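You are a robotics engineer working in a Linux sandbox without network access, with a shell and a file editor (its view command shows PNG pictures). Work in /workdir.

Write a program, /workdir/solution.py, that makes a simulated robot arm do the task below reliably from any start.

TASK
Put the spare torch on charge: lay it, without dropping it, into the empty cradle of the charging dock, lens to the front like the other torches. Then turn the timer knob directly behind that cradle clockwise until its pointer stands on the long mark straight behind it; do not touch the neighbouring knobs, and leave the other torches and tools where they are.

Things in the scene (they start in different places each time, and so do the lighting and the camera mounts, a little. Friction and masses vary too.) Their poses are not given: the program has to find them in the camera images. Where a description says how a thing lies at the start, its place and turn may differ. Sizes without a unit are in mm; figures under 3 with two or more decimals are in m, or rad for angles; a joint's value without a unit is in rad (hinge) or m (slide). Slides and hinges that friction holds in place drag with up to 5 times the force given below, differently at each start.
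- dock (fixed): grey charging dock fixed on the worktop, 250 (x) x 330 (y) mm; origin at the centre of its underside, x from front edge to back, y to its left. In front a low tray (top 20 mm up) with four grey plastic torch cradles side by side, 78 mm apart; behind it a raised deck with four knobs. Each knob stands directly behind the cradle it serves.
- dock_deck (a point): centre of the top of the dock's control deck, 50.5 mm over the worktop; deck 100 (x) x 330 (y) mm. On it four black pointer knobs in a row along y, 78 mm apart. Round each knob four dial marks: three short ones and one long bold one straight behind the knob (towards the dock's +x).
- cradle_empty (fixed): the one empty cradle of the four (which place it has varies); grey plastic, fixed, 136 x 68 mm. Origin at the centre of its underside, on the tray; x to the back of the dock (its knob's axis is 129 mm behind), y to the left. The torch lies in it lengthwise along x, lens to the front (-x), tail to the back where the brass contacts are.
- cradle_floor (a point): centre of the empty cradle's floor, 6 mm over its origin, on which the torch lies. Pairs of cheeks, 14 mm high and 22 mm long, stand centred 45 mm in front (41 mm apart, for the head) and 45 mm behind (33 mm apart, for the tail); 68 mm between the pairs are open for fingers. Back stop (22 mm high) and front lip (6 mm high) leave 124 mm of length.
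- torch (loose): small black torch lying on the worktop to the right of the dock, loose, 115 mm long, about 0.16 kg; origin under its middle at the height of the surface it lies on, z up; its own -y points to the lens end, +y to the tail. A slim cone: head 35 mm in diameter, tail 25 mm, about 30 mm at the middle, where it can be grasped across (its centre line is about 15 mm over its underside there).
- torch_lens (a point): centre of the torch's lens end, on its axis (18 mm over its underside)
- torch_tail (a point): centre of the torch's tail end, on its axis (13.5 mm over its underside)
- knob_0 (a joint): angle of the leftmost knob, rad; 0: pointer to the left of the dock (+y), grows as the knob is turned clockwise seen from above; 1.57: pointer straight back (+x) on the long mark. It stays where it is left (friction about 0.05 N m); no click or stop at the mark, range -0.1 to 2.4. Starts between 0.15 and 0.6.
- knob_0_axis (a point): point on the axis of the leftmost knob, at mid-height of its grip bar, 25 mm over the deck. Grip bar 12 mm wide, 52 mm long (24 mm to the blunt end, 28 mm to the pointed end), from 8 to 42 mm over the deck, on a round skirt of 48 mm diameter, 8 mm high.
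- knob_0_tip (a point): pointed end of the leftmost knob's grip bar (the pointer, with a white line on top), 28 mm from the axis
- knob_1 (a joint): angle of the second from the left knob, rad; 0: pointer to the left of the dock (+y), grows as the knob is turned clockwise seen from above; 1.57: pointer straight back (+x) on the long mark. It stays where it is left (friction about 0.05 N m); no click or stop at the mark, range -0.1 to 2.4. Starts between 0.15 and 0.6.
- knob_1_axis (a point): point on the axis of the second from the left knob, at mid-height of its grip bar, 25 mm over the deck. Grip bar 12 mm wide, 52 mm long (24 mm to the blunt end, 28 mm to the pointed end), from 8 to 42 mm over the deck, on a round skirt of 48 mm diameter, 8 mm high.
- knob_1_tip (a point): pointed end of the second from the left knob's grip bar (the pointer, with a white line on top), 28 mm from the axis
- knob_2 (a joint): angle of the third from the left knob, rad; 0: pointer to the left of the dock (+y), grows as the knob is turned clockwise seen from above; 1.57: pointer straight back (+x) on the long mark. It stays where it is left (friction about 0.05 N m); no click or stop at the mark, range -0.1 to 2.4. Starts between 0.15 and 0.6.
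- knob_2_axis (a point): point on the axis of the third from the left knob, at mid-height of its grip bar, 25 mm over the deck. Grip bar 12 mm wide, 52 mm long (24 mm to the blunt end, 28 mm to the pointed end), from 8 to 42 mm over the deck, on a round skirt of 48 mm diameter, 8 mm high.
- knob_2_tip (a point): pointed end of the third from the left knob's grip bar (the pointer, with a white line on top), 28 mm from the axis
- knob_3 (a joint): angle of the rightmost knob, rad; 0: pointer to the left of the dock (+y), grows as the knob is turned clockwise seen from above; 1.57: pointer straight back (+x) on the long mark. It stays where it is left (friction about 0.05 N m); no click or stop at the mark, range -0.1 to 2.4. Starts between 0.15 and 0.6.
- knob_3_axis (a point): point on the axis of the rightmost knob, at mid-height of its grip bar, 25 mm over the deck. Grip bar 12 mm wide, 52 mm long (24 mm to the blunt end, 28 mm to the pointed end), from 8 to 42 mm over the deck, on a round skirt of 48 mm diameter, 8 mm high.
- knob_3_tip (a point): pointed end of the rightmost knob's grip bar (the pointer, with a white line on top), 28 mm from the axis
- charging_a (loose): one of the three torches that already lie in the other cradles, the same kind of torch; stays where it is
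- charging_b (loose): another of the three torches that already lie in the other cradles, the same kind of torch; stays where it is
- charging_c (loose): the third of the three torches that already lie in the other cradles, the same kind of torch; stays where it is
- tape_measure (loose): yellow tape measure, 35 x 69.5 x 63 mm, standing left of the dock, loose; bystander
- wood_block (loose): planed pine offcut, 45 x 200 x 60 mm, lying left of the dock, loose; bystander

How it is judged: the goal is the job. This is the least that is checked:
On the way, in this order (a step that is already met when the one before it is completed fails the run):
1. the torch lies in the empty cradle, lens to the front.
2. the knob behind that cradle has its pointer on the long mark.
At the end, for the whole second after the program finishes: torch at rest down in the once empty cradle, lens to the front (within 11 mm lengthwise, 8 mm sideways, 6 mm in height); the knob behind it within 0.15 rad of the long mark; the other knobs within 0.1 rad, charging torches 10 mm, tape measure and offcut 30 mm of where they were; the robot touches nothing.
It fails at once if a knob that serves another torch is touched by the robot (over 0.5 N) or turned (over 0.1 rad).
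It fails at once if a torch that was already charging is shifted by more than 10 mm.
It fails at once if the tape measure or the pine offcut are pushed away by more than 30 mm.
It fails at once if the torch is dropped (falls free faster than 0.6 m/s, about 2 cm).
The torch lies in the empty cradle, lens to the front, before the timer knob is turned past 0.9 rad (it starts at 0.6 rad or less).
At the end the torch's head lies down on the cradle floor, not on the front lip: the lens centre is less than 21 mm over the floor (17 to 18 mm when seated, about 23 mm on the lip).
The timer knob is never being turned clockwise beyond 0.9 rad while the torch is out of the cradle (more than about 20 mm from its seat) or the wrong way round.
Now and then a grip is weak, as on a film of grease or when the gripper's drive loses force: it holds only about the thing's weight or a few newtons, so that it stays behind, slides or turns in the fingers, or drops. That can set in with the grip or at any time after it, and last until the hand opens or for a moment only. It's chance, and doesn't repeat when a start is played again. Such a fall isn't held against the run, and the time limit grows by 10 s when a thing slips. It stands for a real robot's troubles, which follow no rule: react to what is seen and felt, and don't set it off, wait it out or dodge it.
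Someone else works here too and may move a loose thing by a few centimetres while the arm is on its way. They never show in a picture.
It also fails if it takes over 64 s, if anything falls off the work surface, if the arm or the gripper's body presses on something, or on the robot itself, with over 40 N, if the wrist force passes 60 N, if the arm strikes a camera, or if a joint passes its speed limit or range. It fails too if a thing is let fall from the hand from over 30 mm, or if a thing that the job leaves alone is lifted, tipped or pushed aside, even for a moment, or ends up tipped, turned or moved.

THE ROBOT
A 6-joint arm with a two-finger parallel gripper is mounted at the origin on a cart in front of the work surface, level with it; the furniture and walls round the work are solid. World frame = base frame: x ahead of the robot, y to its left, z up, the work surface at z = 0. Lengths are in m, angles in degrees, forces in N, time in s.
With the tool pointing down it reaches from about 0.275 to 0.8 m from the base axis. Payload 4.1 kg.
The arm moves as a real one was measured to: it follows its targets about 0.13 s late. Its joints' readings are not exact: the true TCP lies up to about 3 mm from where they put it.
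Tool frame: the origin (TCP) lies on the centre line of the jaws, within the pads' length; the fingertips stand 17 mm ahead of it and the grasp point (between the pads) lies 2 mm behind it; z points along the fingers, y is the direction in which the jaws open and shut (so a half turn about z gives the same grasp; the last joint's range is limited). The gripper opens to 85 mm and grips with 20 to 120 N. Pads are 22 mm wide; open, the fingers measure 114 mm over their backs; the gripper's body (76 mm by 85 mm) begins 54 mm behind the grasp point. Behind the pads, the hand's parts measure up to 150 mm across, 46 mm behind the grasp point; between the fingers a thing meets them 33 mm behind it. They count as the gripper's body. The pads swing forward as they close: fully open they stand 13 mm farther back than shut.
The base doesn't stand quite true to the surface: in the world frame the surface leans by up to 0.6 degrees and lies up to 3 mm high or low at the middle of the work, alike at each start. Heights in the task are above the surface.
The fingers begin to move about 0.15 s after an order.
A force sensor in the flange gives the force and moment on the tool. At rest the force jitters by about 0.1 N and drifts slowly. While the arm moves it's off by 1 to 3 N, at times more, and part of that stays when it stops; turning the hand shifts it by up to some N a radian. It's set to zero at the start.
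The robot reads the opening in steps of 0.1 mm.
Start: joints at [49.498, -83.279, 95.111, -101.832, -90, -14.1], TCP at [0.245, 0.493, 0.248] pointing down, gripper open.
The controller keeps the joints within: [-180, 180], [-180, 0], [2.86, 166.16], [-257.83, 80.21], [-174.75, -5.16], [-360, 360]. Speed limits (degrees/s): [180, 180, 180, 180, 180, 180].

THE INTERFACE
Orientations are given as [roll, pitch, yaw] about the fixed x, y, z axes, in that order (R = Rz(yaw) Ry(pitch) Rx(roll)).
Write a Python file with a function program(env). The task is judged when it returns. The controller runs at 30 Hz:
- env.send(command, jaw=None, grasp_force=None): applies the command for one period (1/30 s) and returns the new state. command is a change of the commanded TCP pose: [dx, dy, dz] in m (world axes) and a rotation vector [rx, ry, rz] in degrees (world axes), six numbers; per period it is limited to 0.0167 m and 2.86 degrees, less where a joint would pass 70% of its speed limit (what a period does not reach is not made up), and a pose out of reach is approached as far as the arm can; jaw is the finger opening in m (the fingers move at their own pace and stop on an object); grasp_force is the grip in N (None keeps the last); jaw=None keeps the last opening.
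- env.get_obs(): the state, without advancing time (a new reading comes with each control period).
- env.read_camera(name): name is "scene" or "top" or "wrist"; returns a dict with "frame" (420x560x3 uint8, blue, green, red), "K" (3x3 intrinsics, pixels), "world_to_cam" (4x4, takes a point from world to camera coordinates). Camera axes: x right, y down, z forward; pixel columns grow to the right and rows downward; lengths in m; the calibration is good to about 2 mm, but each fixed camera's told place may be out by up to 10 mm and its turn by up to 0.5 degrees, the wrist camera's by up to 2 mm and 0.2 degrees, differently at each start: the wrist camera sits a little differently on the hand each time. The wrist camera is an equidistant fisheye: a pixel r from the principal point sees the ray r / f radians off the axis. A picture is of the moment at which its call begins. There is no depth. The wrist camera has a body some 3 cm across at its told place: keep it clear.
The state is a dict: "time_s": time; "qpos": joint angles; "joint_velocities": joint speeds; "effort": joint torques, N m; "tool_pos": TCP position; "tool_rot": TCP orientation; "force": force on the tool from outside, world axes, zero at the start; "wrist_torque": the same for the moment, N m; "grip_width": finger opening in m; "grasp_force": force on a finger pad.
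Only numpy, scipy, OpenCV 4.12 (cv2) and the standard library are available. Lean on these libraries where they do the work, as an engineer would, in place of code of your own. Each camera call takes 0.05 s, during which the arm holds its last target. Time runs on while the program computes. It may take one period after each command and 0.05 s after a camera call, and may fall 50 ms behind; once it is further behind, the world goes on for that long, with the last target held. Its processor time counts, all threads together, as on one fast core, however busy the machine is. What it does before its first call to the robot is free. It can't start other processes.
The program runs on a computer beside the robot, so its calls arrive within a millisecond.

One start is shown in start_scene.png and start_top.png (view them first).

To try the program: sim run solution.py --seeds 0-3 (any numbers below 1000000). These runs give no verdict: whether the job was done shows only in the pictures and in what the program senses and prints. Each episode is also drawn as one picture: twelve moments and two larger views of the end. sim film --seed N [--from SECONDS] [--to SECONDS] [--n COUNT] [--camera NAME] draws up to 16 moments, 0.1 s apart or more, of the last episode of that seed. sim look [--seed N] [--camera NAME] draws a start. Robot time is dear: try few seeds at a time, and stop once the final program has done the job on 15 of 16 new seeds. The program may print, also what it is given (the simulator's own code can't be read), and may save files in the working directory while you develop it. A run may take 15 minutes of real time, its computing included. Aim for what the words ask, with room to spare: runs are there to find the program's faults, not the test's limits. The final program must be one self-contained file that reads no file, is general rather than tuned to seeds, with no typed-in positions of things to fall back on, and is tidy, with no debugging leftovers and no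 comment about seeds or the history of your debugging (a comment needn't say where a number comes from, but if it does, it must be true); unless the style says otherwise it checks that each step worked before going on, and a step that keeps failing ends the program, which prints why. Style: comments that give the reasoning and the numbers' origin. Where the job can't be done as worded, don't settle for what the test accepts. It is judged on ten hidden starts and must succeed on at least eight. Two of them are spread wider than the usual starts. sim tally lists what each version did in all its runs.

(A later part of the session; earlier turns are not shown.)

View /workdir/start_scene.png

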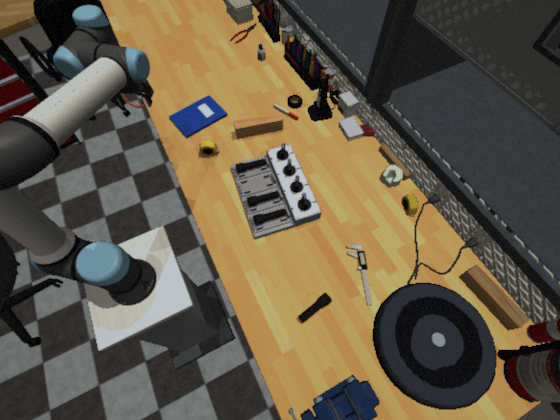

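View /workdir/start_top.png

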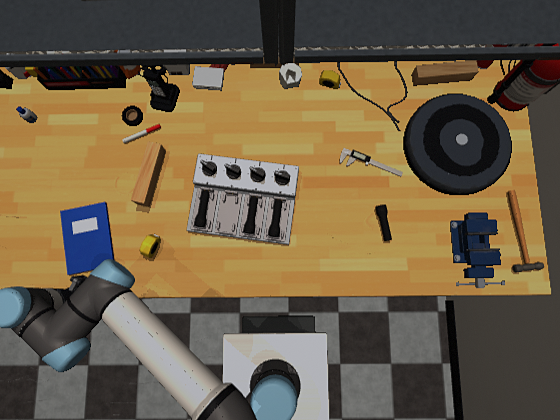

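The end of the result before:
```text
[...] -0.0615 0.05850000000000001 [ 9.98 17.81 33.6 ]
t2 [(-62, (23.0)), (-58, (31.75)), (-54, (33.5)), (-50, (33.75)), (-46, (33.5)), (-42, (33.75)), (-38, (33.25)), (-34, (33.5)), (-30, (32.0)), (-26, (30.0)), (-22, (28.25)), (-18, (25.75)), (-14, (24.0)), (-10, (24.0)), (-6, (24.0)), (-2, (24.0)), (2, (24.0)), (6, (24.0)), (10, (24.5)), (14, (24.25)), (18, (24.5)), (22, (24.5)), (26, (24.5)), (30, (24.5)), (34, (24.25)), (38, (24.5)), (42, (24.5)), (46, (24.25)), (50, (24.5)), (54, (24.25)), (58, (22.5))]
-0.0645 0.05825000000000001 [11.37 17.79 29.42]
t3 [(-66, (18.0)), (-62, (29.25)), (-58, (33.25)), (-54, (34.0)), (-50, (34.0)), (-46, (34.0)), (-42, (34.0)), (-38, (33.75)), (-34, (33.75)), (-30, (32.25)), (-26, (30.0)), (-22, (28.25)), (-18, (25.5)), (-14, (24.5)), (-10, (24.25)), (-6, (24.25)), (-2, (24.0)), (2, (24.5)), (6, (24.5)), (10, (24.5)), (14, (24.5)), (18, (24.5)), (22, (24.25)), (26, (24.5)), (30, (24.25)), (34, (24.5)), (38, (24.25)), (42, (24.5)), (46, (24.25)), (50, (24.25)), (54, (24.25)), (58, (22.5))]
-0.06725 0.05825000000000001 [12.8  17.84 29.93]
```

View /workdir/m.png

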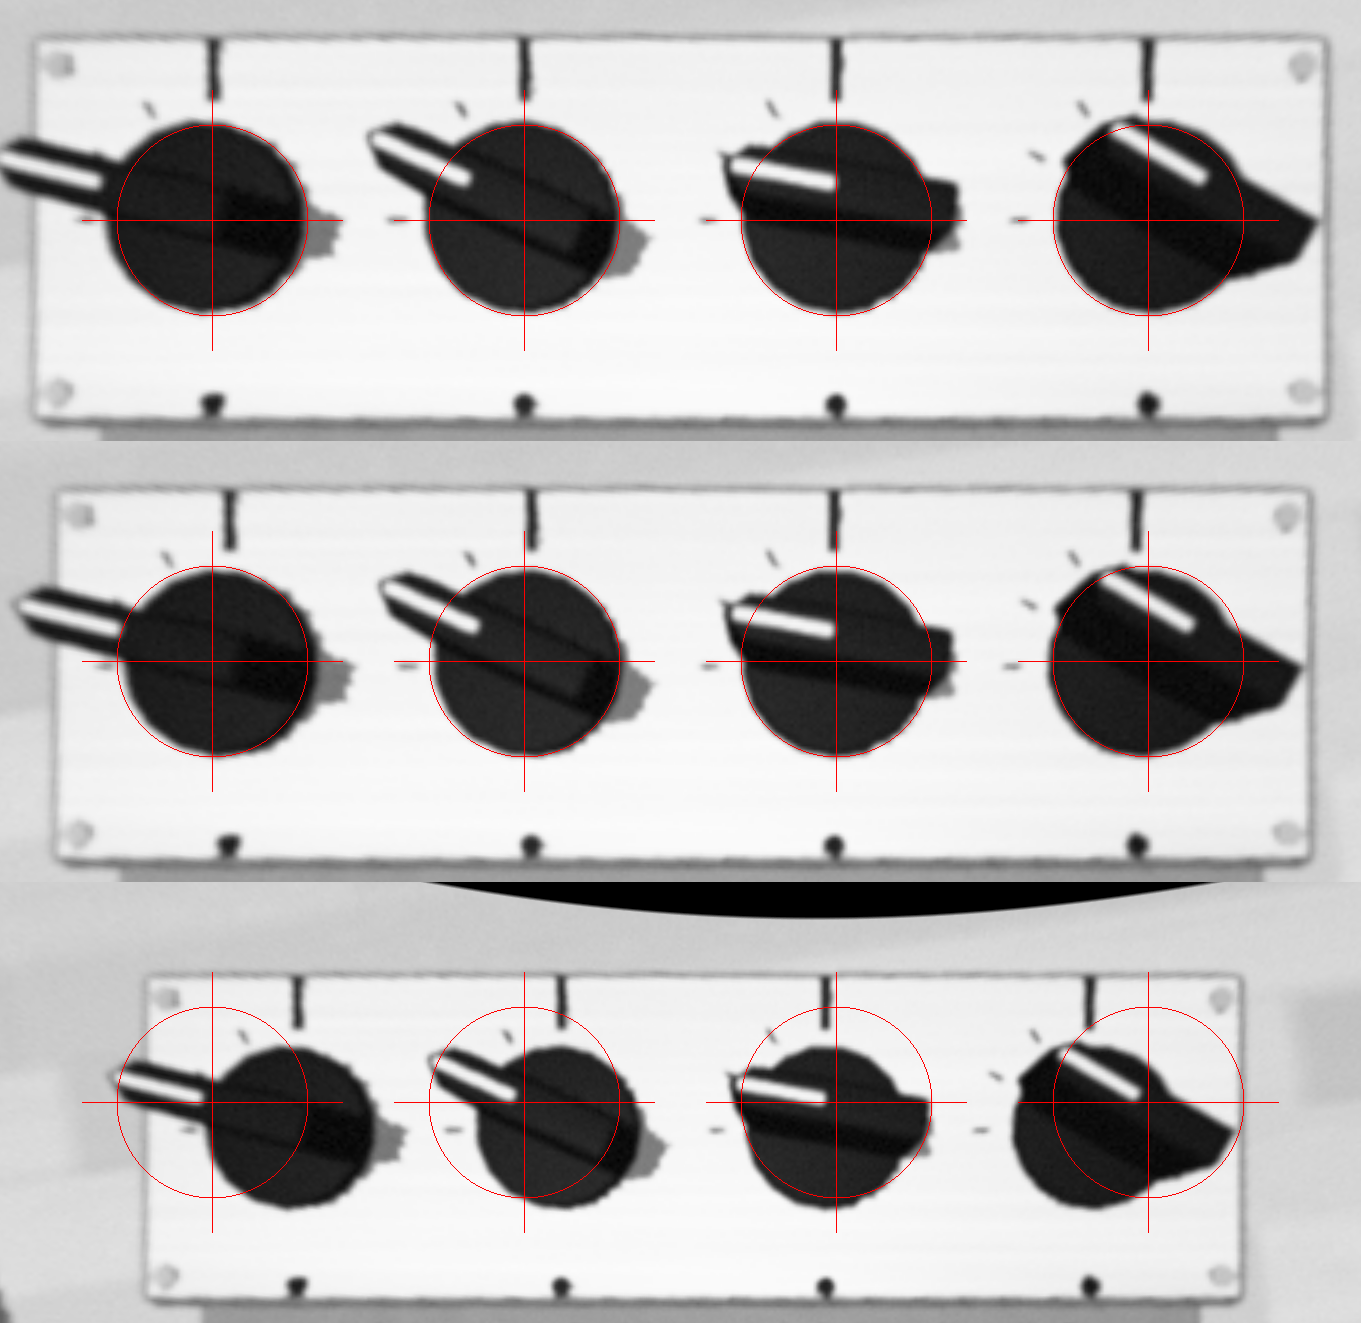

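```bash
cd /workdir; cat > solution.py <<'E'
"""Lay the spare torch into the empty cradle, then set that cradle's timer knob.

The top camera finds dock and torch roughly; the wrist camera measures them.
The cradle leaves only 3 mm a side, less than the errors of arm and camera mount
together. So the held torch is measured with the same camera, turned the same
way, as the dock was: the errors are then common to both and cancel.

A pose is [x, y, z, yaw, pitch] in m and rad, z up, positive pitch dipping its +x.
  dock:  origin on the deck, in the middle of the row of knobs, +x to the back
  torch: origin in the middle of its axis, +x to the tail
  hand:  origin at the TCP, fingers down, +x to the side of the wrist camera
"""
import cv2
import numpy as np
from scipy.ndimage import map_coordinates, uniform_filter1d
from scipy.optimize import least_squares
from scipy.spatial.transform import Rotation

RATE = 30

# Dock, from the task's description.
DECK_Z = 0.0505
SLOT_Y = np.array([0.117, 0.039, -0.039, -0.117])
CRADLE_X = -0.129
FLOOR_Z = 0.020 + 0.006 - DECK_Z
KNOB_TOP = 0.042
DOCK_HALF_WIDTH = 0.165
# Measured in rectified wrist pictures: the dock's front edge, and the centres of
# the long mark behind each knob and of the dark lamp in front of it.
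DOCK_FRONT = -0.204
LANDMARKS = np.array([[x, y, 0.0] for x in (0.0377, -0.046) for y in SLOT_Y])

# Torch: 115 mm long; at rest its axis is 18 mm high at the lens, 13.5 mm at the tail.
HALF_LENGTH = 0.0575
AXIS_Z = (0.018 + 0.0135) / 2
REST_PITCH = np.arctan2(0.018 - 0.0135, 2 * HALF_LENGTH)
# Radius of its outline along the axis, measured in wrist pictures.
PROFILE = ([-HALF_LENGTH, -0.034, -0.016, HALF_LENGTH], [0.0172, 0.0172, 0.0123, 0.0124])

# The hand relative to a torch it holds: a little towards the heavier head, so that
# the weight hardly turns it, and with the fingertips 6 mm clear of the surface.
GRASP = np.array([-0.003, 0.0, 0.007, 0.0, -REST_PITCH])
GRIP_FORCE = 45.0
# Heights of the torch's axis. Carried, it clears the charging torches (61 mm) by 7 mm.
# Over its seat, 27 mm up, it clears the back stop (22 mm).
CARRY_Z = 0.086
HOVER = 0.027
# From 165 mm up the wrist camera sees a whole cradle and its dial in one picture.
LOOK_Z = 0.165
# The open fingers fill the wrist picture from about this row downwards.
HAND_ROW = 258


class Failed(Exception):
    """The job cannot go on."""


class Retry(Exception):
    """A step went wrong in a way that a fresh look and a fresh grip can mend."""


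# ---------------------------------------------------------------- geometry

def wrap(angle):
    return (angle + np.pi) % (2 * np.pi) - np.pi


def up(height):
    return np.array([0.0, 0.0, height, 0.0, 0.0])


def rotation(pose):
    return Rotation.from_euler("ZY", pose[3:5])


def to_world(pose, points):
    return np.asarray(points) @ rotation(pose).as_matrix().T + pose[:3]


def compose(pose, local):
    """World pose of `local`, given in the frame `pose`. Adding the angles is exact
    enough, as either the outer pitch or the inner yaw is always small."""
    return np.r_[to_world(pose, local[:3]), pose[3:] + local[3:]]


def relative(pose, other):
    """Inverse of compose: `other` as seen from the frame `pose`."""
    return np.r_[rotation(pose).inv().apply(other[:3] - pose[:3]), wrap(other[3:] - pose[3:])]


def seat_pose(dock, slot):
    return compose(dock, np.array([CRADLE_X, SLOT_Y[slot], FLOOR_Z + AXIS_Z, 0.0, REST_PITCH]))


def over_dock(dock, pose, margin=0.0):
    x, y = relative(dock, pose)[:2]
    return x > DOCK_FRONT - margin and abs(y) < DOCK_HALF_WIDTH + margin


def plane_grid(centre, half, step):
    """Points of a level grid; rows run along x, columns along y."""
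    x, y = (np.arange(-round(h / step), round(h / step) + 1) * step for h in half)
    x, y = np.meshgrid(x, y, indexing="ij")
    return np.stack([x, y, np.zeros_like(x)], -1) + centre


# -------------------------------------------------------------- perception

class View:
    """One picture with its camera model."""

    def __init__(self, env, name):
        shot = env.read_camera(name)
        self.fisheye = name == "wrist"
        self.K, self.T = np.asarray(shot["K"]), np.asarray(shot["world_to_cam"])
        self.eye = -self.T[:3, :3].T @ self.T[:3, 3]
        self.frame = shot["frame"]
        # In the brightest channel wood and blue things stay light, even in shadow,
        # and only what is really black is dark.
        self.light = self.frame.max(2).astype(np.float32)

    def project(self, points):
        p = points @ self.T[:3, :3].T + self.T[:3, 3]
        if self.fisheye:
            r = np.maximum(np.hypot(p[..., 0], p[..., 1]), 1e-9)
            scale = np.arctan2(r, p[..., 2]) / r
        else:
            scale = 1 / p[..., 2]
        return p[..., :2] * scale[..., None] * np.diag(self.K)[:2] + self.K[:2, 2]

    def at_pixels(self, uv, image=None):
        uv = uv.astype(np.float32)
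        return cv2.remap(self.light if image is None else image, uv[..., 0], uv[..., 1],
                         cv2.INTER_LINEAR, borderMode=cv2.BORDER_REPLICATE)

    def sample(self, points, image=None):
        """The picture at a 2-D array of world points."""
        return self.at_pixels(self.project(points), image)


def find_dock(view):
    """Rough dock pose: the best row of four dark discs on white, 78 mm apart."""
    step = 0.003
    # The arm's reach ahead, at the height of the knobs' skirts.
    grid = plane_grid([0.6, 0.0, DECK_Z + 0.01], (0.3, 0.5), step)
    white = view.sample(grid, view.frame.min(2).astype(np.float32))
    r = np.linalg.norm(plane_grid(0.0, (0.039, 0.039), step), axis=-1)
    disc, ring = r < 0.019, (r > 0.031) & (r < 0.039)   # inside and outside a 24 mm skirt
    knob = cv2.filter2D(white, -1, ring / ring.sum() - disc / disc.sum())
    best, pose = 0.0, None
    for yaw in np.radians(np.arange(-45, 46, 1.5)):
        shifts = [np.float32([[1, 0, -y * np.cos(yaw) / step], [0, 1, y * np.sin(yaw) / step]])
                  for y in SLOT_Y]
        row = np.min([cv2.warpAffine(knob, m, knob.shape[::-1]) for m in shifts], 0)
        _, score, _, (j, i) = cv2.minMaxLoc(row)
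        if score > best:
            best, pose = score, np.r_[grid[i, j, :2], DECK_Z, yaw, 0.0]
    if best < 50:   # grey levels; real knobs give well over twice this
        raise Failed("the top camera shows no row of four knobs")
    return pose


def thin_dark(patch, width):
    """How much darker than its surroundings a detail under `width` cells wide is.
    Being a ratio, it is the same in the arm's shadow as in full light."""
    around = cv2.morphologyEx(patch, cv2.MORPH_CLOSE, np.ones((1, width), np.uint8))
    return np.clip(0.7 - patch / (around + 1), 0, 1) * (around > 50)


def fit_dock(view, guess):
    """Dock pose from the eight landmarks in a wrist picture, or None."""
    # The top camera may be 25 mm out (10 mm, and 0.5 degrees over 1.4 m): search that far.
    step, half = 0.001, np.array([0.09, 0.17])
    marks = thin_dark(view.sample(to_world(guess, plane_grid(0.0, half, step))), 9)
    marks = cv2.GaussianBlur(marks, (0, 0), 1.5)
    shifts = plane_grid(0.0, (0.03, 0.03), step).reshape(-1, 3)
    best, pose = -1.0, guess
    for yaw in np.radians(np.arange(-5, 5.1, 0.5)):
        spots = to_world(np.array([0, 0, 0, yaw, 0]), LANDMARKS) + shifts[:, None]
        score = np.sqrt(map_coordinates(marks, ((spots[..., :2] + half) / step).T, order=1)).sum(0)
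        if score.max() > best:
            best, pose = score.max(), compose(guess, np.r_[shifts[score.argmax()], yaw, 0.0])

    for _ in range(3):
        known, seen = [], []
        for mark in LANDMARKS:
            # The long mark measures 15 x 3 mm, the lamp 5 mm.
            grid = plane_grid(mark, (0.009 if mark[0] > 0 else 0.005, 0.006), 0.0005)
            grid = to_world(pose, grid)
            weight = thin_dark(view.sample(grid), 15)
            if weight.sum() > 8:
                known.append(mark)
                seen.append(view.project(np.average(grid.reshape(-1, 3), 0, weight.ravel())))
        if len(known) < 5:
            return None
        fit = least_squares(
            lambda q: (view.project(to_world(np.r_[q, 0.0], known)) - seen).ravel(),
            pose[:4], loss="cauchy", f_scale=0.5, x_scale=0.01)
        pose = np.r_[fit.x, 0.0]
    agree = np.linalg.norm(fit.fun.reshape(-1, 2), axis=1) < 1.5
    return pose if agree.sum() >= 5 and abs(pose[2] - DECK_Z) < 0.01 else None


def empty_slot(view, dock):
    """Index of the one cradle with grey floor where the others have a black torch."""
    strip = plane_grid(0.0, (0.04, 0.004), 0.002)
    light = [np.median(view.sample(to_world(seat_pose(dock, k), strip))) for k in range(4)]
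    order = np.argsort(light)
    if light[order[3]] < 1.4 * light[order[2]]:
        raise Failed("no single cradle looks empty")
    return int(order[3])


def find_torch(view, centre, half, allowed):
    """Rough pose of the best black torch shape round `centre`, or None.
    `allowed` tells for an array of points whether the spare torch can be there."""
    step = 0.003
    grid = plane_grid(centre, half, step)
    uv = view.project(grid)
    # Black reads about a tenth of the lit worktop, shadowed grey about three tenths.
    dark = np.clip((0.30 - view.at_pixels(uv) / np.percentile(view.light, 80)) / 0.12, 0, 1)
    if view.fisheye:
        dark[uv[..., 1] > HAND_ROW] = 0
    dark = dark.astype(np.float32)
    mask = allowed(grid).astype(np.uint8)
    cells = plane_grid(0.0, (0.069, 0.069), step)
    best, pose = 0.5, None
    for yaw in np.radians(np.arange(-180, 180, 7.5)):
        along, across, _ = np.moveaxis(cells @ Rotation.from_euler("z", yaw).as_matrix(), -1, 0)
        outside = np.maximum(abs(along) - HALF_LENGTH, abs(across) - np.interp(along, *PROFILE))
        body, rim = outside < 0, (outside > 0) & (outside < 0.008)
        match = cv2.filter2D(dark, -1, body / body.sum() - rim / rim.sum())
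        _, score, _, (j, i) = cv2.minMaxLoc(match, mask)
        if score > best:
            best, pose = score, np.r_[grid[i, j], yaw, REST_PITCH]
    return pose


def torch_outline(view, pose, tail_only):
    """Pixels on the torch's outline and their outward normals. The last five
    lie on the tail end."""
    axes = rotation(pose).as_matrix()
    eye = (view.eye - pose[:3]) @ axes
    facing = np.arctan2(eye[2], eye[1])

    def rim(along, angle):
        radius = np.interp(along, *PROFILE)
        return np.stack(np.broadcast_arrays(along, radius * np.cos(angle), radius * np.sin(angle)), -1)

    # The flanks, where the line of sight grazes the round body.
    along = np.arange(0.053, 0.012 if tail_only else -0.055, -0.003 if tail_only else -0.005)
    graze = np.arccos(np.interp(along, *PROFILE) / np.hypot(eye[1], eye[2]))
    points = [rim(along, facing + side * graze) for side in (-1, 1)]
    outward = [p * [0, 1, 1] for p in points]
    # Of an end's circle, the near arc is the outline unless the camera sees the end face.
    for end in ([HALF_LENGTH] if tail_only else [-HALF_LENGTH, HALF_LENGTH]):
        arc = facing + np.linspace(-0.6, 0.6, 5) + (np.pi if eye[0] / end > 1 else 0.0)
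        points.append(rim(end, arc))
        outward.append(np.tile([end / 4, 0, 0], (5, 1)))
    points, outward = np.vstack(points), np.vstack(outward)
    uv = view.project(points @ axes.T + pose[:3])
    normal = view.project((points + 0.05 * outward) @ axes.T + pose[:3]) - uv
    return uv, normal / np.linalg.norm(normal, axis=1, keepdims=True)


def find_edges(view, uv, normal, reach):
    """Step from black to lighter within `reach` pixels along each normal: (pixels, found)."""
    offsets = np.arange(-reach - 2, reach + 2.1, 0.5)
    line = view.at_pixels(uv[:, None] + offsets[:, None] * normal[:, None])
    # By ratio, the torch's edge outdoes that of a shadow. A step is 4 pixels wide.
    ratio = (line[:, 8:] + 8) / (line[:, :-8] + 8) * (line[:, :-8] < 60)
    start = uniform_filter1d(ratio, 3).argmax(1)
    window = np.take_along_axis(line, start[:, None] + np.arange(9), 1)
    rise = np.clip((window - window[:, :1]) / np.maximum(window[:, -1:] - window[:, :1], 1), 0, 1)
    edge = offsets[start + 8] - 0.5 * (rise.sum(1) - 0.5)
    return uv + edge[:, None] * normal, ratio.max(1) > 1.45


def fit_torch(view, guess, doubt, tail_only=False):
    """Torch pose whose outline matches the picture, or None if it is not there.
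    `doubt` is how far each of the five values of `guess` is trusted."""
    pose = guess
    for reach in (14, 7, 3):
        uv, normal = torch_outline(view, pose, tail_only)
        edges, found = find_edges(view, uv, normal, reach)

        def misfit(q):
            return ((torch_outline(view, q, tail_only)[0] - edges) * normal).sum(1)

        def residuals(q):
            # Far outliers (a finger, a neighbour) are damped; the prior is not.
            return np.r_[np.arcsinh(misfit(q)[found] / (reach / 5)) * reach / 2.5, (q - guess) / doubt]

        pose = least_squares(residuals, pose, x_scale=[1, 1, 1, 20, 20], max_nfev=12).x
    good = found & (abs(misfit(pose)) < 1.5)
    return pose if good.mean() > 0.65 and good[-5:].sum() >= 3 else None


# What is known of a torch before it is fitted (x, y, z, yaw, pitch).
ON_SURFACE = np.array([0.02, 0.02, 0.0005, 0.3, 0.005])
ANY_WAY = np.array([0.02, 0.02, 0.02, 0.3, 0.3])
IN_HAND = np.array([0.01, 0.01, 0.003, 0.1, 0.1])


def pointer_angle(view, dock, slot):
    """The knob's angle as the task counts it, from the white line on its bar."""
    # The line runs from 3 to 25 mm off the axis, with black bar on both sides of it.
    angles = np.arange(-0.3, 2.6, 0.01)
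    along = np.stack([np.sin(angles), np.cos(angles), 0 * angles], -1)[:, None]
    across = along[..., [1, 0, 2]] * [1, -1, 0]
    ray = [0.0, SLOT_Y[slot], KNOB_TOP] + along * np.linspace(0.007, 0.021, 15)[:, None]
    left, middle, right = (view.sample(to_world(dock, ray + side * across))
                           for side in (-0.0037, 0.0, 0.0037))
    contrast = np.log((middle + 8) / (np.maximum(left, right) + 8)).mean(1)
    if contrast.max() < 0.4:
        raise Retry("the knob's pointer is not to be seen")
    weight = np.clip(contrast - contrast.max() / 2, 0, None)
    return np.average(angles, weights=weight)


# ------------------------------------------------------------------ motion

class Arm:
    """Keeps the commanded pose and moves it smoothly, watching the wrist force."""

    def __init__(self, env):
        self.env = env
        self.state = env.get_obs()
        self.target = np.zeros(5)
        self.target = self.pose

    @property
    def pose(self):
        """Measured pose, with the yaw counted on from the commanded one."""
        _, pitch, yaw = np.radians(self.state["tool_rot"])
        return np.r_[self.state["tool_pos"], self.target[3] + wrap(yaw - self.target[3]), pitch]

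    @property
    def force(self):
        return np.array(self.state["force"])

    @property
    def width(self):
        return self.state["grip_width"]

    def step(self, pose, **grip):
        turn = (rotation(pose) * rotation(self.target).inv()).as_rotvec(degrees=True)
        self.state = self.env.send(np.r_[pose[:3] - self.target[:3], turn], **grip)
        self.target = np.array(pose)

    def hold(self, seconds, watch=None, **grip):
        """Stand still; returns the mean force, a zero for the next guarded move."""
        forces = []
        for _ in range(round(seconds * RATE)):
            self.step(self.target, **grip)
            forces.append(self.force)
            if watch:
                watch()
        return np.mean(forces[-3:], 0)

    def move(self, *waypoints, speed=0.3, watch=None, **grip):
        """Free move through the waypoints, ending at rest."""
        path = np.array([self.target, *waypoints])
        legs = np.diff(path, axis=0)
        # The last joint makes the hand's turn and undoes the base's. The controller
        # clips it at 126 degrees/s (2.2 rad/s) and the hand's turn at 86 (1.5 rad/s).
        swing = np.diff(np.arctan2(path[:, 1], path[:, 0]))
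        times = np.max([np.linalg.norm(legs[:, :3], axis=1) / speed,
                        np.linalg.norm(legs[:, 3:], axis=1) / 1.35,
                        abs(legs[:, 3] - swing) / 1.7, np.full(len(legs), 1e-3)], 0)
        times = np.r_[0, np.cumsum(times)]
        # A 0.3 s moving average rounds the corners and ramps the speed.
        ticks = np.arange(-4, times[-1] * RATE + 6) / RATE
        track = np.stack([np.interp(ticks, times, column) for column in path.T], 1)
        start = self.force
        for pose in uniform_filter1d(track, 9, axis=0, mode="nearest"):
            self.step(pose, **grip)
            # Turning the hand alone shifts the reading by up to about 15 N.
            if np.linalg.norm(self.force - start) > 30:
                self.back_off(pose - self.pose, 0.004)
                raise Retry("the hand ran into something")
            if watch:
                watch()
        self.hold(0.27, watch)   # twice the arm's lag
        if np.any(abs(self.pose - self.target) > [0.002, 0.002, 0.002, 0.01, 0.01]):
            # The controller clipped a command, so its target is where the arm stands.
            self.target = self.pose

    def back_off(self, heading, distance):
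        """Take back at once the lead that the command has over the lagging arm."""
        heading = np.r_[heading[:3], 0, 0] / max(np.linalg.norm(heading[:3]), 1e-6)
        goal = np.r_[self.pose[:3], self.target[3:]] - distance * heading
        for _ in range(4):
            self.step(self.target + np.clip(goal - self.target, -0.009, 0.009))

    def lower(self, z, speed, threshold, watch=None):
        """Go down to height `z`; returns True if stopped before by a touch.
        Contact is stiff (measured: 18 N/mm), hence the low speeds."""
        zero = self.hold(0.1)
        while self.pose[2] > z + 0.0005:
            self.step(self.target - up(min(speed / RATE, self.target[2] - z)))
            if self.force[2] - zero[2] > threshold:
                self.back_off(up(-1), 0.0)
                return True
            if self.target[2] <= z + 1e-9 and np.abs(self.state["joint_velocities"]).max() < 0.5:
                break
            if watch:
                watch()
        return False

    def jaw(self, opening, force=None, each=None):
        """Open or close the fingers and wait until they stand."""
        self.hold(0.2, jaw=opening, grasp_force=force)   # they start 0.15 s late
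        widths = []
        while len(widths) < 4 or (np.ptp(widths[-4:]) > 0.0003 and len(widths) < 40):
            self.step(each() if each else self.target)
            widths.append(self.width)


# --------------------------------------------------------------------- job

class Job:
    def __init__(self, env):
        self.env, self.arm = env, Arm(env)
        view = View(env, "top")
        self.dock = find_dock(view)
        self.slot = empty_slot(view, self.dock)
        self.torch = self.search_bench(view)   # where the spare torch was last known to be

    @property
    def seat(self):
        return seat_pose(self.dock, self.slot)

    def log(self, text):
        print(f"{self.arm.state['time_s']:5.1f} s  {text}")

    def facing(self, pose):
        """The same pose, its yaw within a half turn of the dock's: in the last joint's range."""
        return np.r_[pose[:3], self.dock[3] + wrap(pose[3] - self.dock[3]), pose[4]]

    def rise(self, opening=0.085):
        """Straight up over knobs and tools; only there do the fingers open wide."""
        if self.arm.target[2] < 0.125:
            self.arm.move(np.r_[self.arm.target[:2], 0.13, self.arm.target[3], 0.0], speed=0.25)
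        self.arm.step(self.arm.target, jaw=opening)

    # ---- looking

    def look_at_dock(self):
        self.rise()
        self.arm.move(compose(self.dock, np.array(
            [CRADLE_X + 0.02, SLOT_Y[self.slot], LOOK_Z - DECK_Z, 0.0, 0.0])), speed=0.4)
        return View(self.env, "wrist")

    def measure_dock(self):
        for _ in range(3):
            view = self.look_at_dock()
            dock = fit_dock(view, self.dock)
            if dock is not None:
                self.dock = dock
                self.log(f"dock measured; cradle {self.slot} from the left is empty")
                return
        raise Failed("the wrist camera cannot make out the dock's marks")

    def may_be_spare(self, points):
        """Within reach, and neither a charging torch nor a knob."""
        reach = np.hypot(points[..., 0], points[..., 1])
        local = (points - self.dock[:3]) @ rotation(self.dock).as_matrix()
        x, y = local[..., 0], local[..., 1]
        allowed = (reach > 0.275) & (reach < 0.8) & ~((abs(x) < 0.05) & (abs(y) < DOCK_HALF_WIDTH))
        for other in np.delete(SLOT_Y, self.slot):
            allowed &= (abs(x - CRADLE_X) > 0.05) | (abs(y - other) > 0.022)
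        return allowed

    def search_bench(self, view):
        """Look for the torch on the dock and over the worktop in front and to the right of it."""
        centre = np.r_[to_world(self.dock, [CRADLE_X, -0.2, 0.0])[:2], AXIS_Z]
        torch = find_torch(view, centre, (0.33, 0.5), self.may_be_spare)
        if torch is None:
            raise Failed("the top camera shows no spare torch")
        return torch

    def refit(self, view, guess, tail_only=False):
        """Fit a lying torch. On the dock it may rest at any height and slant."""
        if over_dock(self.dock, guess, 0.04):
            doubt = IN_HAND if tail_only else ANY_WAY
            return fit_torch(view, guess, doubt, tail_only)
        return fit_torch(view, np.r_[guess[:2], AXIS_Z, guess[3], REST_PITCH], ON_SURFACE, tail_only)

    def locate_torch(self):
        """Measure the torch from above, following it if it has been moved or has rolled."""
        for attempt in range(4):
            self.rise()
            # The hand stands 25 mm short of it to keep the head clear of the fingers in the picture.
            above = self.facing(np.r_[self.torch[:2], LOOK_Z, self.torch[3], 0.0])
            self.arm.move(compose(above, np.array([-0.025, 0, 0, 0, 0])), speed=0.4)
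            view = View(self.env, "wrist")
            z = self.seat[2] if over_dock(self.dock, self.torch) else AXIS_Z
            rough = find_torch(view, np.r_[self.torch[:2], z], (0.2, 0.2), self.may_be_spare)
            if rough is None:
                # Out of the wrist camera's sight: uncover the bench and ask the top camera.
                reach = 0.45 * np.array([np.cos(1.0), np.sin(1.0)])
                self.arm.move(np.r_[self.arm.target[:2], 0.25, self.arm.target[3:]],
                              np.r_[reach, 0.25, self.arm.target[3:]], speed=0.45)
                self.torch = self.search_bench(View(self.env, "top"))
                self.arm.move(np.r_[self.torch[:2], 0.25, self.arm.target[3:]], speed=0.45)
                continue
            fitted = self.refit(view, rough)
            self.torch = rough if fitted is None else fitted
            offset = relative(above, self.torch)
            if fitted is not None and np.hypot(*offset[:2]) < 0.06 and abs(offset[3]) < 0.8:
                return
        raise Failed("the torch cannot be found with the wrist camera")

    def is_seated(self, view):
        """The torch lies in the cradle, lens to the front and clear of the front lip."""
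        torch = fit_torch(view, self.seat, np.array([0.01, 0.01, 0.002, 0.1, 0.02]))
        if torch is None:
            return False
        error = relative(self.seat, torch)
        self.log(f"torch lies {error[0] * 1e3:+.1f} mm along, {error[1] * 1e3:+.1f} mm across its seat")
        # It has 4.5 mm of play each way; farther forward its head is on the lip.
        return -0.0045 < error[0] < 0.006 and abs(error[1]) < 0.005 and abs(error[3]) < 0.08

    # ---- torch

    def pick(self):
        """Grip the torch. It is measured again just over it and once more between
        the fingers, as someone may move it while the hand is on its way."""
        arm = self.arm
        grasp = self.facing(compose(self.torch, GRASP))
        # 58 mm leaves 14 mm each side of the torch and still fits between two cradles.
        arm.move(grasp + up(0.04), jaw=0.058)
        torch = self.refit(View(self.env, "wrist"), self.torch)
        if torch is None:
            raise Retry("the torch is no longer where it was seen")
        self.torch = torch
        grasp = compose(arm.target, relative(arm.target, compose(torch, GRASP)))
        arm.move(grasp + up(0.033))
        if arm.lower(grasp[2], 0.03, 6.0):
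            # On a cheek of the cradle, say; good enough if the pads reach past the axis.
            if arm.pose[2] > grasp[2] + 0.007:
                raise Retry("the fingers met something beside the torch")
            arm.move(arm.target + up(0.002))
        torch = self.refit(View(self.env, "wrist"), self.torch, tail_only=True)
        if torch is None or np.linalg.norm(torch[:2] - self.torch[:2]) > 0.006:
            raise Retry("the torch moved under the hand")
        arm.jaw(0.0, GRIP_FORCE)
        if not 0.024 < arm.width < 0.036:   # 30 mm at its middle
            raise Retry(f"the fingers closed to {arm.width * 1e3:.0f} mm, not on the torch")
        self.held_width = arm.width
        self.held = relative(arm.pose, torch)
        self.log("torch gripped")

    def watch_grip(self):
        """Called in every period of the carry; also tracks where a fall would begin."""
        self.torch = compose(self.arm.pose, self.held)
        if abs(self.arm.width - self.held_width) > 0.003:
            raise Retry("the torch slid in or out of the fingers")

    def measure_held(self):
        """Update the torch's pose in the hand from its tail half."""
        hand = self.arm.pose
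        torch = fit_torch(View(self.env, "wrist"), compose(hand, self.held), IN_HAND, tail_only=True)
        if torch is None:
            raise Retry("the torch has shifted in the fingers")
        self.held = relative(hand, torch)
        # The fingers have 23 mm each way between the cheeks, and must keep a hold past the axis.
        if abs(self.held[0]) > 0.015 or self.held[2] < -0.014 or abs(self.held[4] - REST_PITCH) > 0.15:
            raise Retry("the torch has slid or turned in the fingers")

    def hand_for(self, torch):
        """Hand pose that brings the held torch to the pose `torch`."""
        angles = np.r_[0, 0, 0, torch[3:] - self.held[3:]]
        return np.r_[torch[:3] - to_world(angles, self.held[:3]), angles[3:]]

    def carry(self):
        """Take the torch round the dock's corner and in from the front. If the grip
        fails it lands on open worktop or in its own cradle, not on the other torches."""
        arm = self.arm
        arm.move(np.r_[arm.target[:2], CARRY_Z + GRASP[2], arm.target[3], 0.0],
                 speed=0.15, watch=self.watch_grip)
        self.measure_held()
        lane_x = DOCK_FRONT - HALF_LENGTH
        lane = self.hand_for(compose(self.dock, np.array(
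            [lane_x, SLOT_Y[self.slot], CARRY_Z - DECK_Z, 0.0, REST_PITCH])))
        path = [lane]
        x, y = relative(self.dock, arm.target)[:2]
        if x > lane_x and y < -DOCK_HALF_WIDTH:
            corner = np.r_[to_world(self.dock, [lane_x + 0.03, -DOCK_HALF_WIDTH - 0.04, 0])[:2], lane[2:]]
            before, after = (np.linalg.norm((corner - end)[:2]) for end in (arm.target, lane))
            corner[3] = (arm.target[3] * after + lane[3] * before) / (before + after)
            path.insert(0, corner)
        arm.move(*path, speed=0.22, watch=self.watch_grip)
        self.measure_held()
        arm.move(self.hand_for(self.seat + up(HOVER)), speed=0.2, watch=self.watch_grip)

    def lay(self):
        """Lower the torch until the cradle's floor is felt, and only then let go."""
        arm = self.arm
        for _ in range(3):
            self.measure_held()
            seated = self.hand_for(self.seat)
            arm.move(seated + up(HOVER - 0.002), watch=self.watch_grip)
            touched = (arm.lower(seated[2] + 0.006, 0.025, 5.0, self.watch_grip)
                       or arm.lower(seated[2] - 0.005, 0.010, 5.0, self.watch_grip))
            gap = arm.pose[2] - seated[2]
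            self.log(f"{'contact' if touched else 'no contact'} {gap * 1e3:+.1f} mm from the seat's height")
            if gap < 0.004:   # the lip would stop it 6 mm up, cheeks and back stop higher
                arm.jaw(0.046)
                return
            arm.move(seated + up(HOVER), speed=0.1, watch=self.watch_grip)
        raise Retry("the torch does not go down into the cradle")

    def free_hand(self):
        """After a mishap: set down on the worktop whatever is still held, and let go."""
        arm = self.arm
        arm.move(np.r_[arm.pose[:3], arm.target[3:]])
        if 0.015 < arm.width < 0.04 and arm.state["grasp_force"] > 0.2:
            if over_dock(self.dock, arm.target, 0.04) and arm.target[2] > self.seat[2] + 0.014:
                # Out to the front the way it came, higher in case one end hangs down.
                front = compose(self.dock, np.r_[DOCK_FRONT - HALF_LENGTH - 0.01,
                                                 relative(self.dock, arm.target)[1], 0, 0, 0])
                high = np.r_[CARRY_Z + 0.025, arm.target[3], 0.0]
                arm.move(np.r_[arm.target[:2], high], np.r_[front[:2], high], speed=0.15)
            # A torch that hangs askew is turned level by the worktop, which takes some force.
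            if arm.width > 0.015:
                arm.lower(AXIS_Z + GRASP[2], 0.025, 12.0)
            self.torch = compose(arm.pose, self.held)
        arm.jaw(0.058)

    def stow_torch(self):
        for _ in range(5):
            self.locate_torch()
            try:
                # After a slip it may have come to lie in the cradle by itself.
                if np.linalg.norm(relative(self.seat, self.torch)[:2]) > 0.012 \
                        or not self.is_seated(self.look_at_dock()):
                    self.pick()
                    self.carry()
                    self.lay()
                    self.torch = self.seat
                    if not self.is_seated(self.look_at_dock()):
                        raise Retry("the torch is not down in its cradle")
                return
            except Retry as trouble:
                self.log(f"{trouble}; trying again")
                self.free_hand()
        raise Failed("the torch could not be laid into the cradle in five tries")

    # ---- knob

    def turn_knob(self, angle):
        """Grip the bar across, over the axis, and turn it onto the long mark."""
        arm = self.arm
        # The fingertips stop 8 mm over the skirt; the pads hold the bar's upper 26 mm.
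        grip = compose(self.dock, np.array([0.0, SLOT_Y[self.slot], 0.033, np.pi / 2 - angle, 0.0]))
        # Open 32 mm, the fingers sweep a radius of 33 mm; the neighbours begin at 50 mm.
        arm.move(grip + up(0.05), grip + up(0.034), jaw=0.032)
        if arm.lower(grip[2], 0.03, 6.0):
            raise Retry("the fingers met something over the knob")
        zero = arm.hold(0.2)
        centre = arm.target.copy()

        def comply(yaw=centre[3]):
            """The hand may be 2 mm off the axis. It gives way to the side force, slowly
            enough (0.015 mm per N and period) to stay stable despite the arm's lag."""
            shift = arm.target[:2] - centre[:2] + 1.5e-5 * (arm.force - zero)[:2]
            return np.r_[centre[:2] + np.clip(shift, -0.004, 0.004), centre[2], yaw, 0.0]

        arm.jaw(0.0, GRIP_FORCE, comply)
        if not 0.009 < arm.width < 0.018:   # the bar is 12 mm wide
            raise Retry(f"the fingers closed to {arm.width * 1e3:.0f} mm, not on the knob's bar")
        # The pads square the bar to the hand, so it is on the mark when the hand is square to the dock.
        turn = self.dock[3] - centre[3]
        ticks = int(RATE * (0.4 + abs(turn) / 0.7))
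        for share in np.r_[0.5 - 0.5 * np.cos(np.linspace(0, np.pi, ticks)), np.ones(8)]:
            arm.step(comply(centre[3] + share * turn))
            if arm.width > 0.019:
                raise Retry("the knob's bar prised the fingers open")
            if np.linalg.norm(arm.force - zero) > 35:
                raise Retry("the knob binds")

    def set_timer(self):
        for attempt in range(5):
            try:
                view = self.look_at_dock()
                angle = pointer_angle(view, self.dock, self.slot)
                self.log(f"pointer at {angle:.2f} rad")
                if abs(angle - np.pi / 2) < 0.07:   # half of what the task allows
                    return
                if attempt < 4:
                    self.turn_knob(angle)
            except Retry as trouble:
                self.log(f"{trouble}; trying again")
            self.arm.jaw(0.032)
        raise Failed("the knob could not be set on the long mark in four tries")


def program(env):
    try:
        job = Job(env)
        job.measure_dock()
        job.stow_torch()
        job.set_timer()
        job.log("done: torch in its cradle, timer on the long mark")
    except (Failed, Retry) as reason:
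        print(f"stopped: {reason}")
E
cat > off.py <<'E'
from solution import *
import pickle,time
np.set_printoptions(precision=2,suppress=True,linewidth=170)
D,l=pickle.load(open('d/p1.pkl','rb'))
class E:
    def __init__(s,k): s.k=k
    def read_camera(s,n): return D[s.k][0]
V=lambda k:View(E(k),'top' if k=='top' else 'wrist')
def T(f,*a):
    t=time.time(); r=f(*a); print(f.__name__,None if r is None else np.array(r)*1e3,round(time.time()-t,3)); return r
d=T(find_dock,V('top')); print(empty_slot(V('top'),d))
t=T(find_torch,V('top'),np.array([.5,-.1,AXIS_Z]),(.33,.5),lambda p:p[...,1]<-.1)
for k in ['d6','d5','d1']:
    dd=T(fit_dock,V(k),d); print([round(pointer_angle(V(k),dd,i),2) for i in (1,2,3)])
for k in ['d1','d2','d4']:
  for i in (0,1,3):
    r=fit_torch(V(k),seat_pose(dd,i),ANY_WAY); print(k,i,None if r is None else relative(seat_pose(dd,i),r)*1e3)
t=T(find_torch,V('t1'),t[:3],(.2,.2),lambda p:p[...,1]<-.1)
for k in ['t1','t2','t3']:
    T(fit_torch,V(k),t,ANY_WAY); t=T(fit_torch,V(k),t,ON_SURFACE)
for k,dz in [('t4',0),('t5',0),('t6',.036),('t7',.096)]:
    T(fit_torch,V(k),t+up(dz),IN_HAND,True)
E
python3 off.py
```

```text
find_dock [ 627.   114.    50.5 -130.9    0. ] 0.116
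2
find_torch [  380.    -340.      15.75 -1832.6     39.11] 0.254
fit_dock [ 622.94  118.03   50.15 -133.58    0.  ] 0.1
[np.float64(0.43), np.float64(0.2), np.float64(0.51)]
fit_dock [ 620.07  120.19   50.26 -135.59    0.  ] 0.093
[np.float64(0.46), np.float64(0.23), np.float64(0.54)]
fit_dock [ 620.41  120.83   50.42 -134.3     0.  ] 0.098
[np.float64(0.44), np.float64(0.2), np.float64(0.53)]
d1 0 [-0.2   5.28 -6.14 -2.38  0.55]
d1 1 [  -0.37    3.39   -3.89  -21.51 -109.01]
d1 3 [ 0.17  1.   -6.17 -6.87 45.29]
d2 0 [ -0.56   0.49   2.51 128.42 200.77]
d2 1 [ -0.46   3.22  -2.97 -19.6  -73.34]
d2 3 [ -0.27   1.31  -4.19  21.1  -36.51]
d4 0 [-1.01  7.25 -5.36 31.37 35.14]
d4 1 [  -0.98    9.56  -10.44 -203.11 -270.94]
d4 3 [ -1.01   2.75  -3.01   3.31 -58.91]
find_torch [  377.    -340.      15.75 -1832.6     39.11] 0.105
fit_torch [  377.32  -338.48     9.36 -1831.29    37.42] 0.048
fit_torch [  376.89  -338.85    14.44 -1831.24    36.39] 0.055
fit_torch [  377.26  -337.95    11.07 -1832.35     8.98] 0.062
fit_torch [  376.97  -338.35    13.31 -1830.55    34.83] 0.066
fit_torch [  377.13  -337.88    12.44 -1835.06    -0.65] 0.058
fit_torch [  377.01  -338.27    12.55 -1831.98    30.95] 0.064
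fit_torch [  376.75  -338.15    14.56 -1829.76    37.08] 0.028
fit_torch [  380.9   -339.98    14.88 -1855.86    51.21] 0.03
fit_torch [  380.7   -339.76    50.25 -1855.98    52.06] 0.039
fit_torch [  380.68  -339.6    109.73 -1854.05    42.22] 0.04
```

```bash
cd /workdir; cat > off2.py <<'E'
exec(open('off.py').read().split("d=T(")[0])
import solution as S
t=np.array([.377,-.3384,AXIS_Z,-1.832,REST_PITCH])
tight=np.array([.02,.02,1e-6,.3,1e-5])
ims=[]
def draw(v,p,to=False):
    uv,n=torch_outline(v,p,to); e,f=find_edges(v,uv,n,3)
    c=uv.mean(0).astype(int); x0,y0=max(c[0]-50,0),max(c[1]-115,0)
    im=cv2.resize(cv2.convertScaleAbs(v.frame[y0:y0+230,x0:x0+100],alpha=1.8),None,fx=3,fy=3)
    for a,b,g in zip(uv,e,f):
        cv2.circle(im,tuple(((a-[x0,y0]+.5)*3).astype(int)),1,(0,0,255),-1); cv2.circle(im,tuple(((b-[x0,y0]+.5)*3).astype(int)),1,(0,255,0) if g else (255,0,0),-1)
    ims.append(im); r=((e-uv)*n).sum(1)*np.linalg.norm(v.eye-p[:3])/325*1e3
    m=(len(r)-(5 if to else 10))//2; print((r[:m]+r[m:2*m])/2,r[2*m:])
for k in ['t1','t2','t3','t4']:
    p=fit_torch(V(k),t,tight,k=='t4'); print(k,p*1e3); draw(V(k),p,k=='t4')
dd=np.array([620.41,120.83,50.42,-134.3,0])/1e3
for k,i in [('d1',1),('d4',3)]:
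    p=fit_torch(V(k),seat_pose(dd,i),tight); print(k,relative(seat_pose(dd,i),p)*1e3); draw(V(k),p)
cv2.imwrite('m.png',np.hstack(ims))
E
python3 off2.py
```

View /workdir/m.png

```text
t1 [  376.85  -338.7     15.75 -1830.9     39.11]
[-0.35 -0.24 -0.2  -0.2  -0.18 -0.2  -0.17 -0.25 -0.25 -0.33 -0.37 -0.44 -0.34 -0.1   0.18  0.23  0.1   0.13 -0.22 -0.21 -0.17 -0.21] [-2.57 -2.46 -2.42 -2.44 -2.6  -0.21 -0.22 -0.27 -0.17 -0.2 ]
t2 [  376.76  -338.43    15.75 -1830.66    39.11]
[-0.16 -0.18 -0.15 -0.1  -0.24 -0.18 -0.14 -0.11 -0.15 -0.09 -0.29 -0.16 -0.24 -0.01 -0.08  0.3   0.42  0.17 -0.14 -0.11 -0.16 -0.09] [-2.45 -2.42 -2.36 -2.32 -2.48 -0.15 -0.19 -0.29 -0.14 -0.04]
t3 [  376.69  -338.26    15.75 -1831.01    39.11]
[-0.14 -0.23 -0.12 -0.13 -0.11 -0.14 -0.12 -0.1  -0.1  -0.03 -0.1  -0.15 -0.15 -0.22  0.03  0.17  0.22  0.27 -0.16 -0.03 -0.1  -0.12] [-2.25 -2.26 -2.26 -2.22 -2.21  0.08 -0.06  0.05 -0.09 -0.1 ]
t4 [  376.56  -338.2     15.75 -1829.39    39.11]
[-0.1  -0.1  -0.1  -0.07 -0.08 -0.1  -0.11 -0.14 -0.07 -0.07 -0.1  -0.07 -0.07 -0.07] [ 0.09 -0.03 -0.02  0.03 -0.06]
d1 [ 0.91  2.57  0.04  0.71 -0.  ]
[ 0.38  0.3   0.42  0.34 -0.26 -0.25 -0.23 -0.3  -0.2  -0.17 -0.14 -0.21 -0.1  -0.09 -0.65 -0.57 -0.18  0.26 -0.01 -0.03 -0.07 -0.09] [-2.07 -1.9  -1.79 -1.98 -2.3  -0.49 -0.73 -0.43 -0.   -1.33]
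d4 [-0.32  2.71 -0.01  4.64 -0.  ]
[ 0.26  0.48  0.38  0.16 -0.1  -0.28 -0.18 -0.66  0.02 -0.12 -0.14 -0.07 -0.06 -0.15 -0.41 -0.2   0.02  0.6   0.13  0.21  0.09  0.06] [-2.15 -2.   -1.94 -2.03 -2.24 -0.44 -0.43 -0.13 -0.1  -0.1 ]
```

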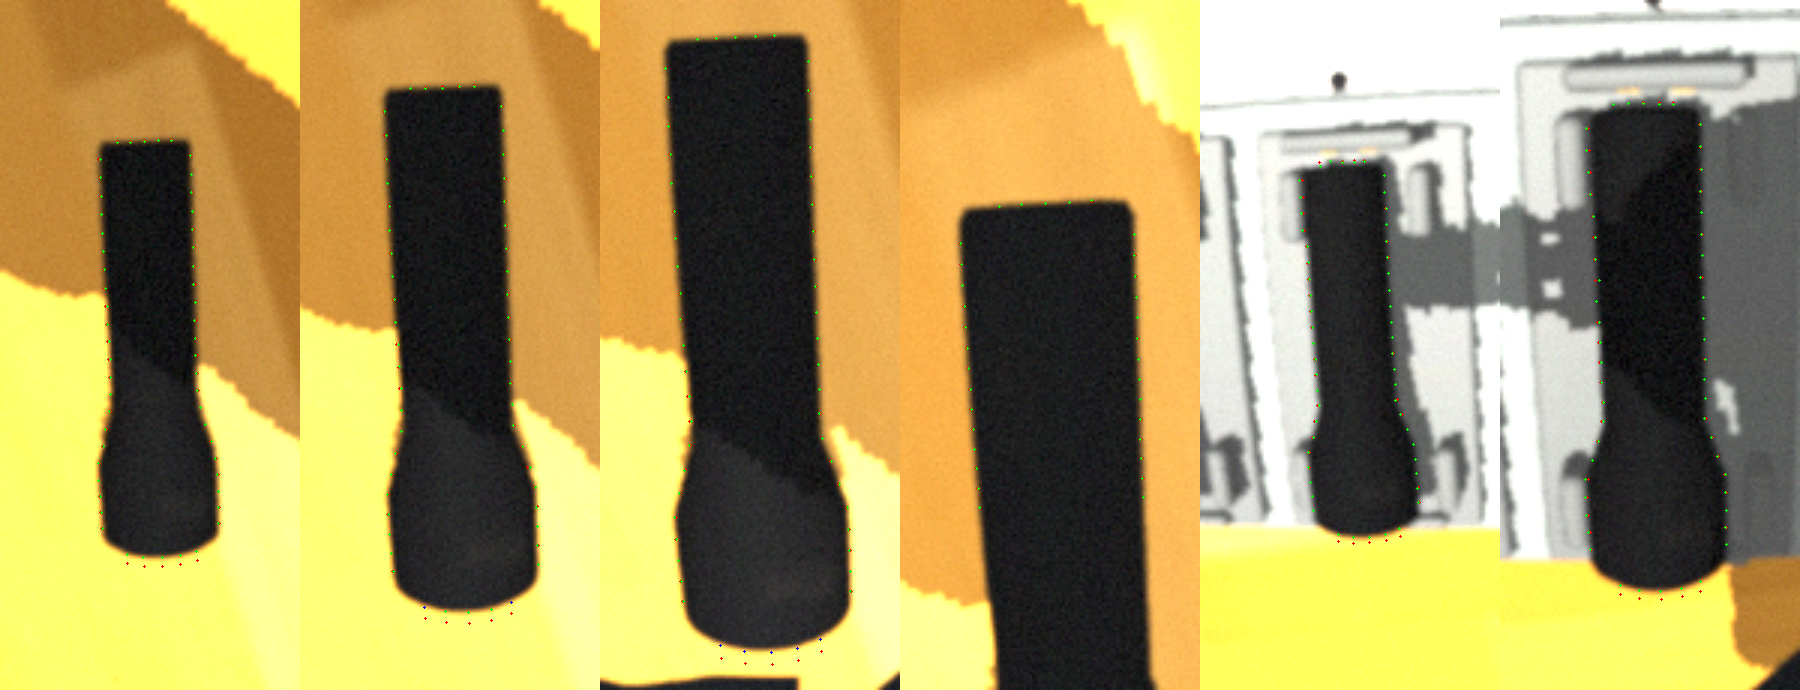

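```bash
cd /workdir; python3 - <<'E'
s=open('solution.py').read()
s=s.replace("""# Radius of its outline along the axis, measured in wrist pictures.
PROFILE = ([-HALF_LENGTH, -0.034, -0.016, HALF_LENGTH], [0.0172, 0.0172, 0.0123, 0.0124])""",
"""# Its outline as measured in wrist pictures: radius along the axis, and the place
# of the head's front rim, which shows 2 mm short of the full length.
PROFILE = ([-HALF_LENGTH, -0.033, -0.0145, HALF_LENGTH], [0.0172, 0.0172, 0.0123, 0.0124])
LENS_RIM = -0.0553""")
s=s.replace("else [-HALF_LENGTH, HALF_LENGTH]):","else [LENS_RIM, HALF_LENGTH]):")
s=s.replace("""    edge = offsets[start + 8] - 0.5 * (rise.sum(1) - 0.5)
""","""    # The area under the rise places the step; measured, it comes out 0.25 pixel too far in.
    edge = offsets[start + 8] - 0.5 * (rise.sum(1) - 0.5) + 0.25
""")
s=s.replace("ON_SURFACE = np.array([0.02, 0.02, 0.0005, 0.3, 0.005])","ON_SURFACE = np.array([0.02, 0.02, 0.0002, 0.3, 0.002])")
open('solution.py','w').write(s)
E
python3 off.py | tail -22
cat > tail.py <<'E'

import pickle, os, time
_program=program
_mh=Job.measure_held
def mh(self):
    _mh(self); print('    held',np.round(self.held*1e3,1))
Job.measure_held=mh
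class Rec:
    def __init__(s,e): s.e=e; s.shots=[]; s.log=[]
    def get_obs(s): return s.e.get_obs()
    def send(s,*a,**k):
        st=s.e.send(*a,**k); s.log.append(st); return st
    def read_camera(s,n):
        c=s.e.read_camera(n); s.shots.append((n,c,s.log[-1] if s.log else None)); return c
def program(env):
    r=Rec(env)
    try: _program(r)
    finally:
        f=f'/workdir/d/r{len(os.listdir("/workdir/d")):03d}.pkl'; print(f); pickle.dump((r.shots,r.log),open(f,'wb'))
E
cat solution.py tail.py > dev.py; sim run dev.py --seeds 0-1
```

```text
fit_dock [ 620.41  120.83   50.42 -134.3     0.  ] 0.097
[np.float64(0.44), np.float64(0.2), np.float64(0.53)]
d1 0 [ 0.38  2.13  0.29 -2.78  1.82]
d1 1 [  0.1    2.18   1.68 -18.48 -96.87]
d1 3 [ 0.6   3.02 -0.09 -8.05 44.19]
d2 0 [ 0.07  1.57  0.78 -5.32  2.13]
d2 1 [  0.07   2.19   0.62 -13.25 -48.47]
d2 3 [ 0.44  2.93 -0.38  3.88  3.76]
d4 0 [ -1.4    2.3   -0.82 -51.7  -38.33]
d4 1 [  -0.84    7.54   -7.58 -191.17 -252.59]
d4 3 [ -0.59   2.7    0.83   3.4  -47.78]
find_torch [  377.    -340.      15.75 -1832.6     39.11] 0.1
fit_torch [  376.91  -338.73    14.81 -1831.27    36.9 ] 0.061
fit_torch [  376.81  -338.88    15.65 -1831.24    38.72] 0.043
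fit_torch [  376.86  -338.39    14.8  -1831.88    25.68] 0.06
fit_torch [  376.73  -338.64    15.46 -1830.8     38.49] 0.055
fit_torch [  376.77  -338.24    14.94 -1832.37    21.25] 0.049
fit_torch [  376.65  -338.54    15.23 -1830.83    37.86] 0.051
fit_torch [  376.49  -338.36    16.09 -1829.35    41.83] 0.03
fit_torch [  380.67  -340.17    16.22 -1855.91    52.75] 0.037
fit_torch [  380.39  -339.98    51.81 -1854.64    58.11] 0.04
fit_torch [  380.36  -339.82   111.3  -1852.72    48.6 ] 0.038
seed 0: ran (35.79 s, 0.31 s of it while the program computed)
  peaks (forces smoothed over 0.04 s; joint_speed as a share of its limit): {'wrist_N': 17.35, 'joint_speed': 0.7}
  printed:
      2.1 s  dock measured; cradle 2 from the left is empty
     15.4 s  torch gripped
        held [-2.2  0.4 -6.9  1.4 49.4]
        held [-2.3  0.6 -7.  -2.1 56.2]
        held [-1.8  0.5 -5.3 -1.9 69.2]
     23.1 s  contact +1.2 mm from the seat's height
     25.2 s  torch lies +0.9 mm along, -0.2 mm across its seat
     25.9 s  pointer at 0.19 rad
     34.4 s  pointer at 1.56 rad
     34.4 s  done: torch in its cradle, timer on the long mark
    /workdir/d/r003.pkl
seed 1: ran (11.9 s, 0.2 s of it while the program computed)
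  peaks (forces smoothed over 0.04 s; joint_speed as a share of its limit): {'wrist_N': 1.65, 'joint_speed': 0.32}
  printed:
      1.9 s  dock measured; cradle 0 from the left is empty
      5.7 s  the torch is no longer where it was seen; trying again
    stopped: the torch cannot be found with the wrist camera
    /workdir/d/r002.pkl
seed 0 drawn, picture: /workdir/pics/film_4_0.png
seed 1 drawn, picture: /workdir/pics/film_4_1.png
2 run
```

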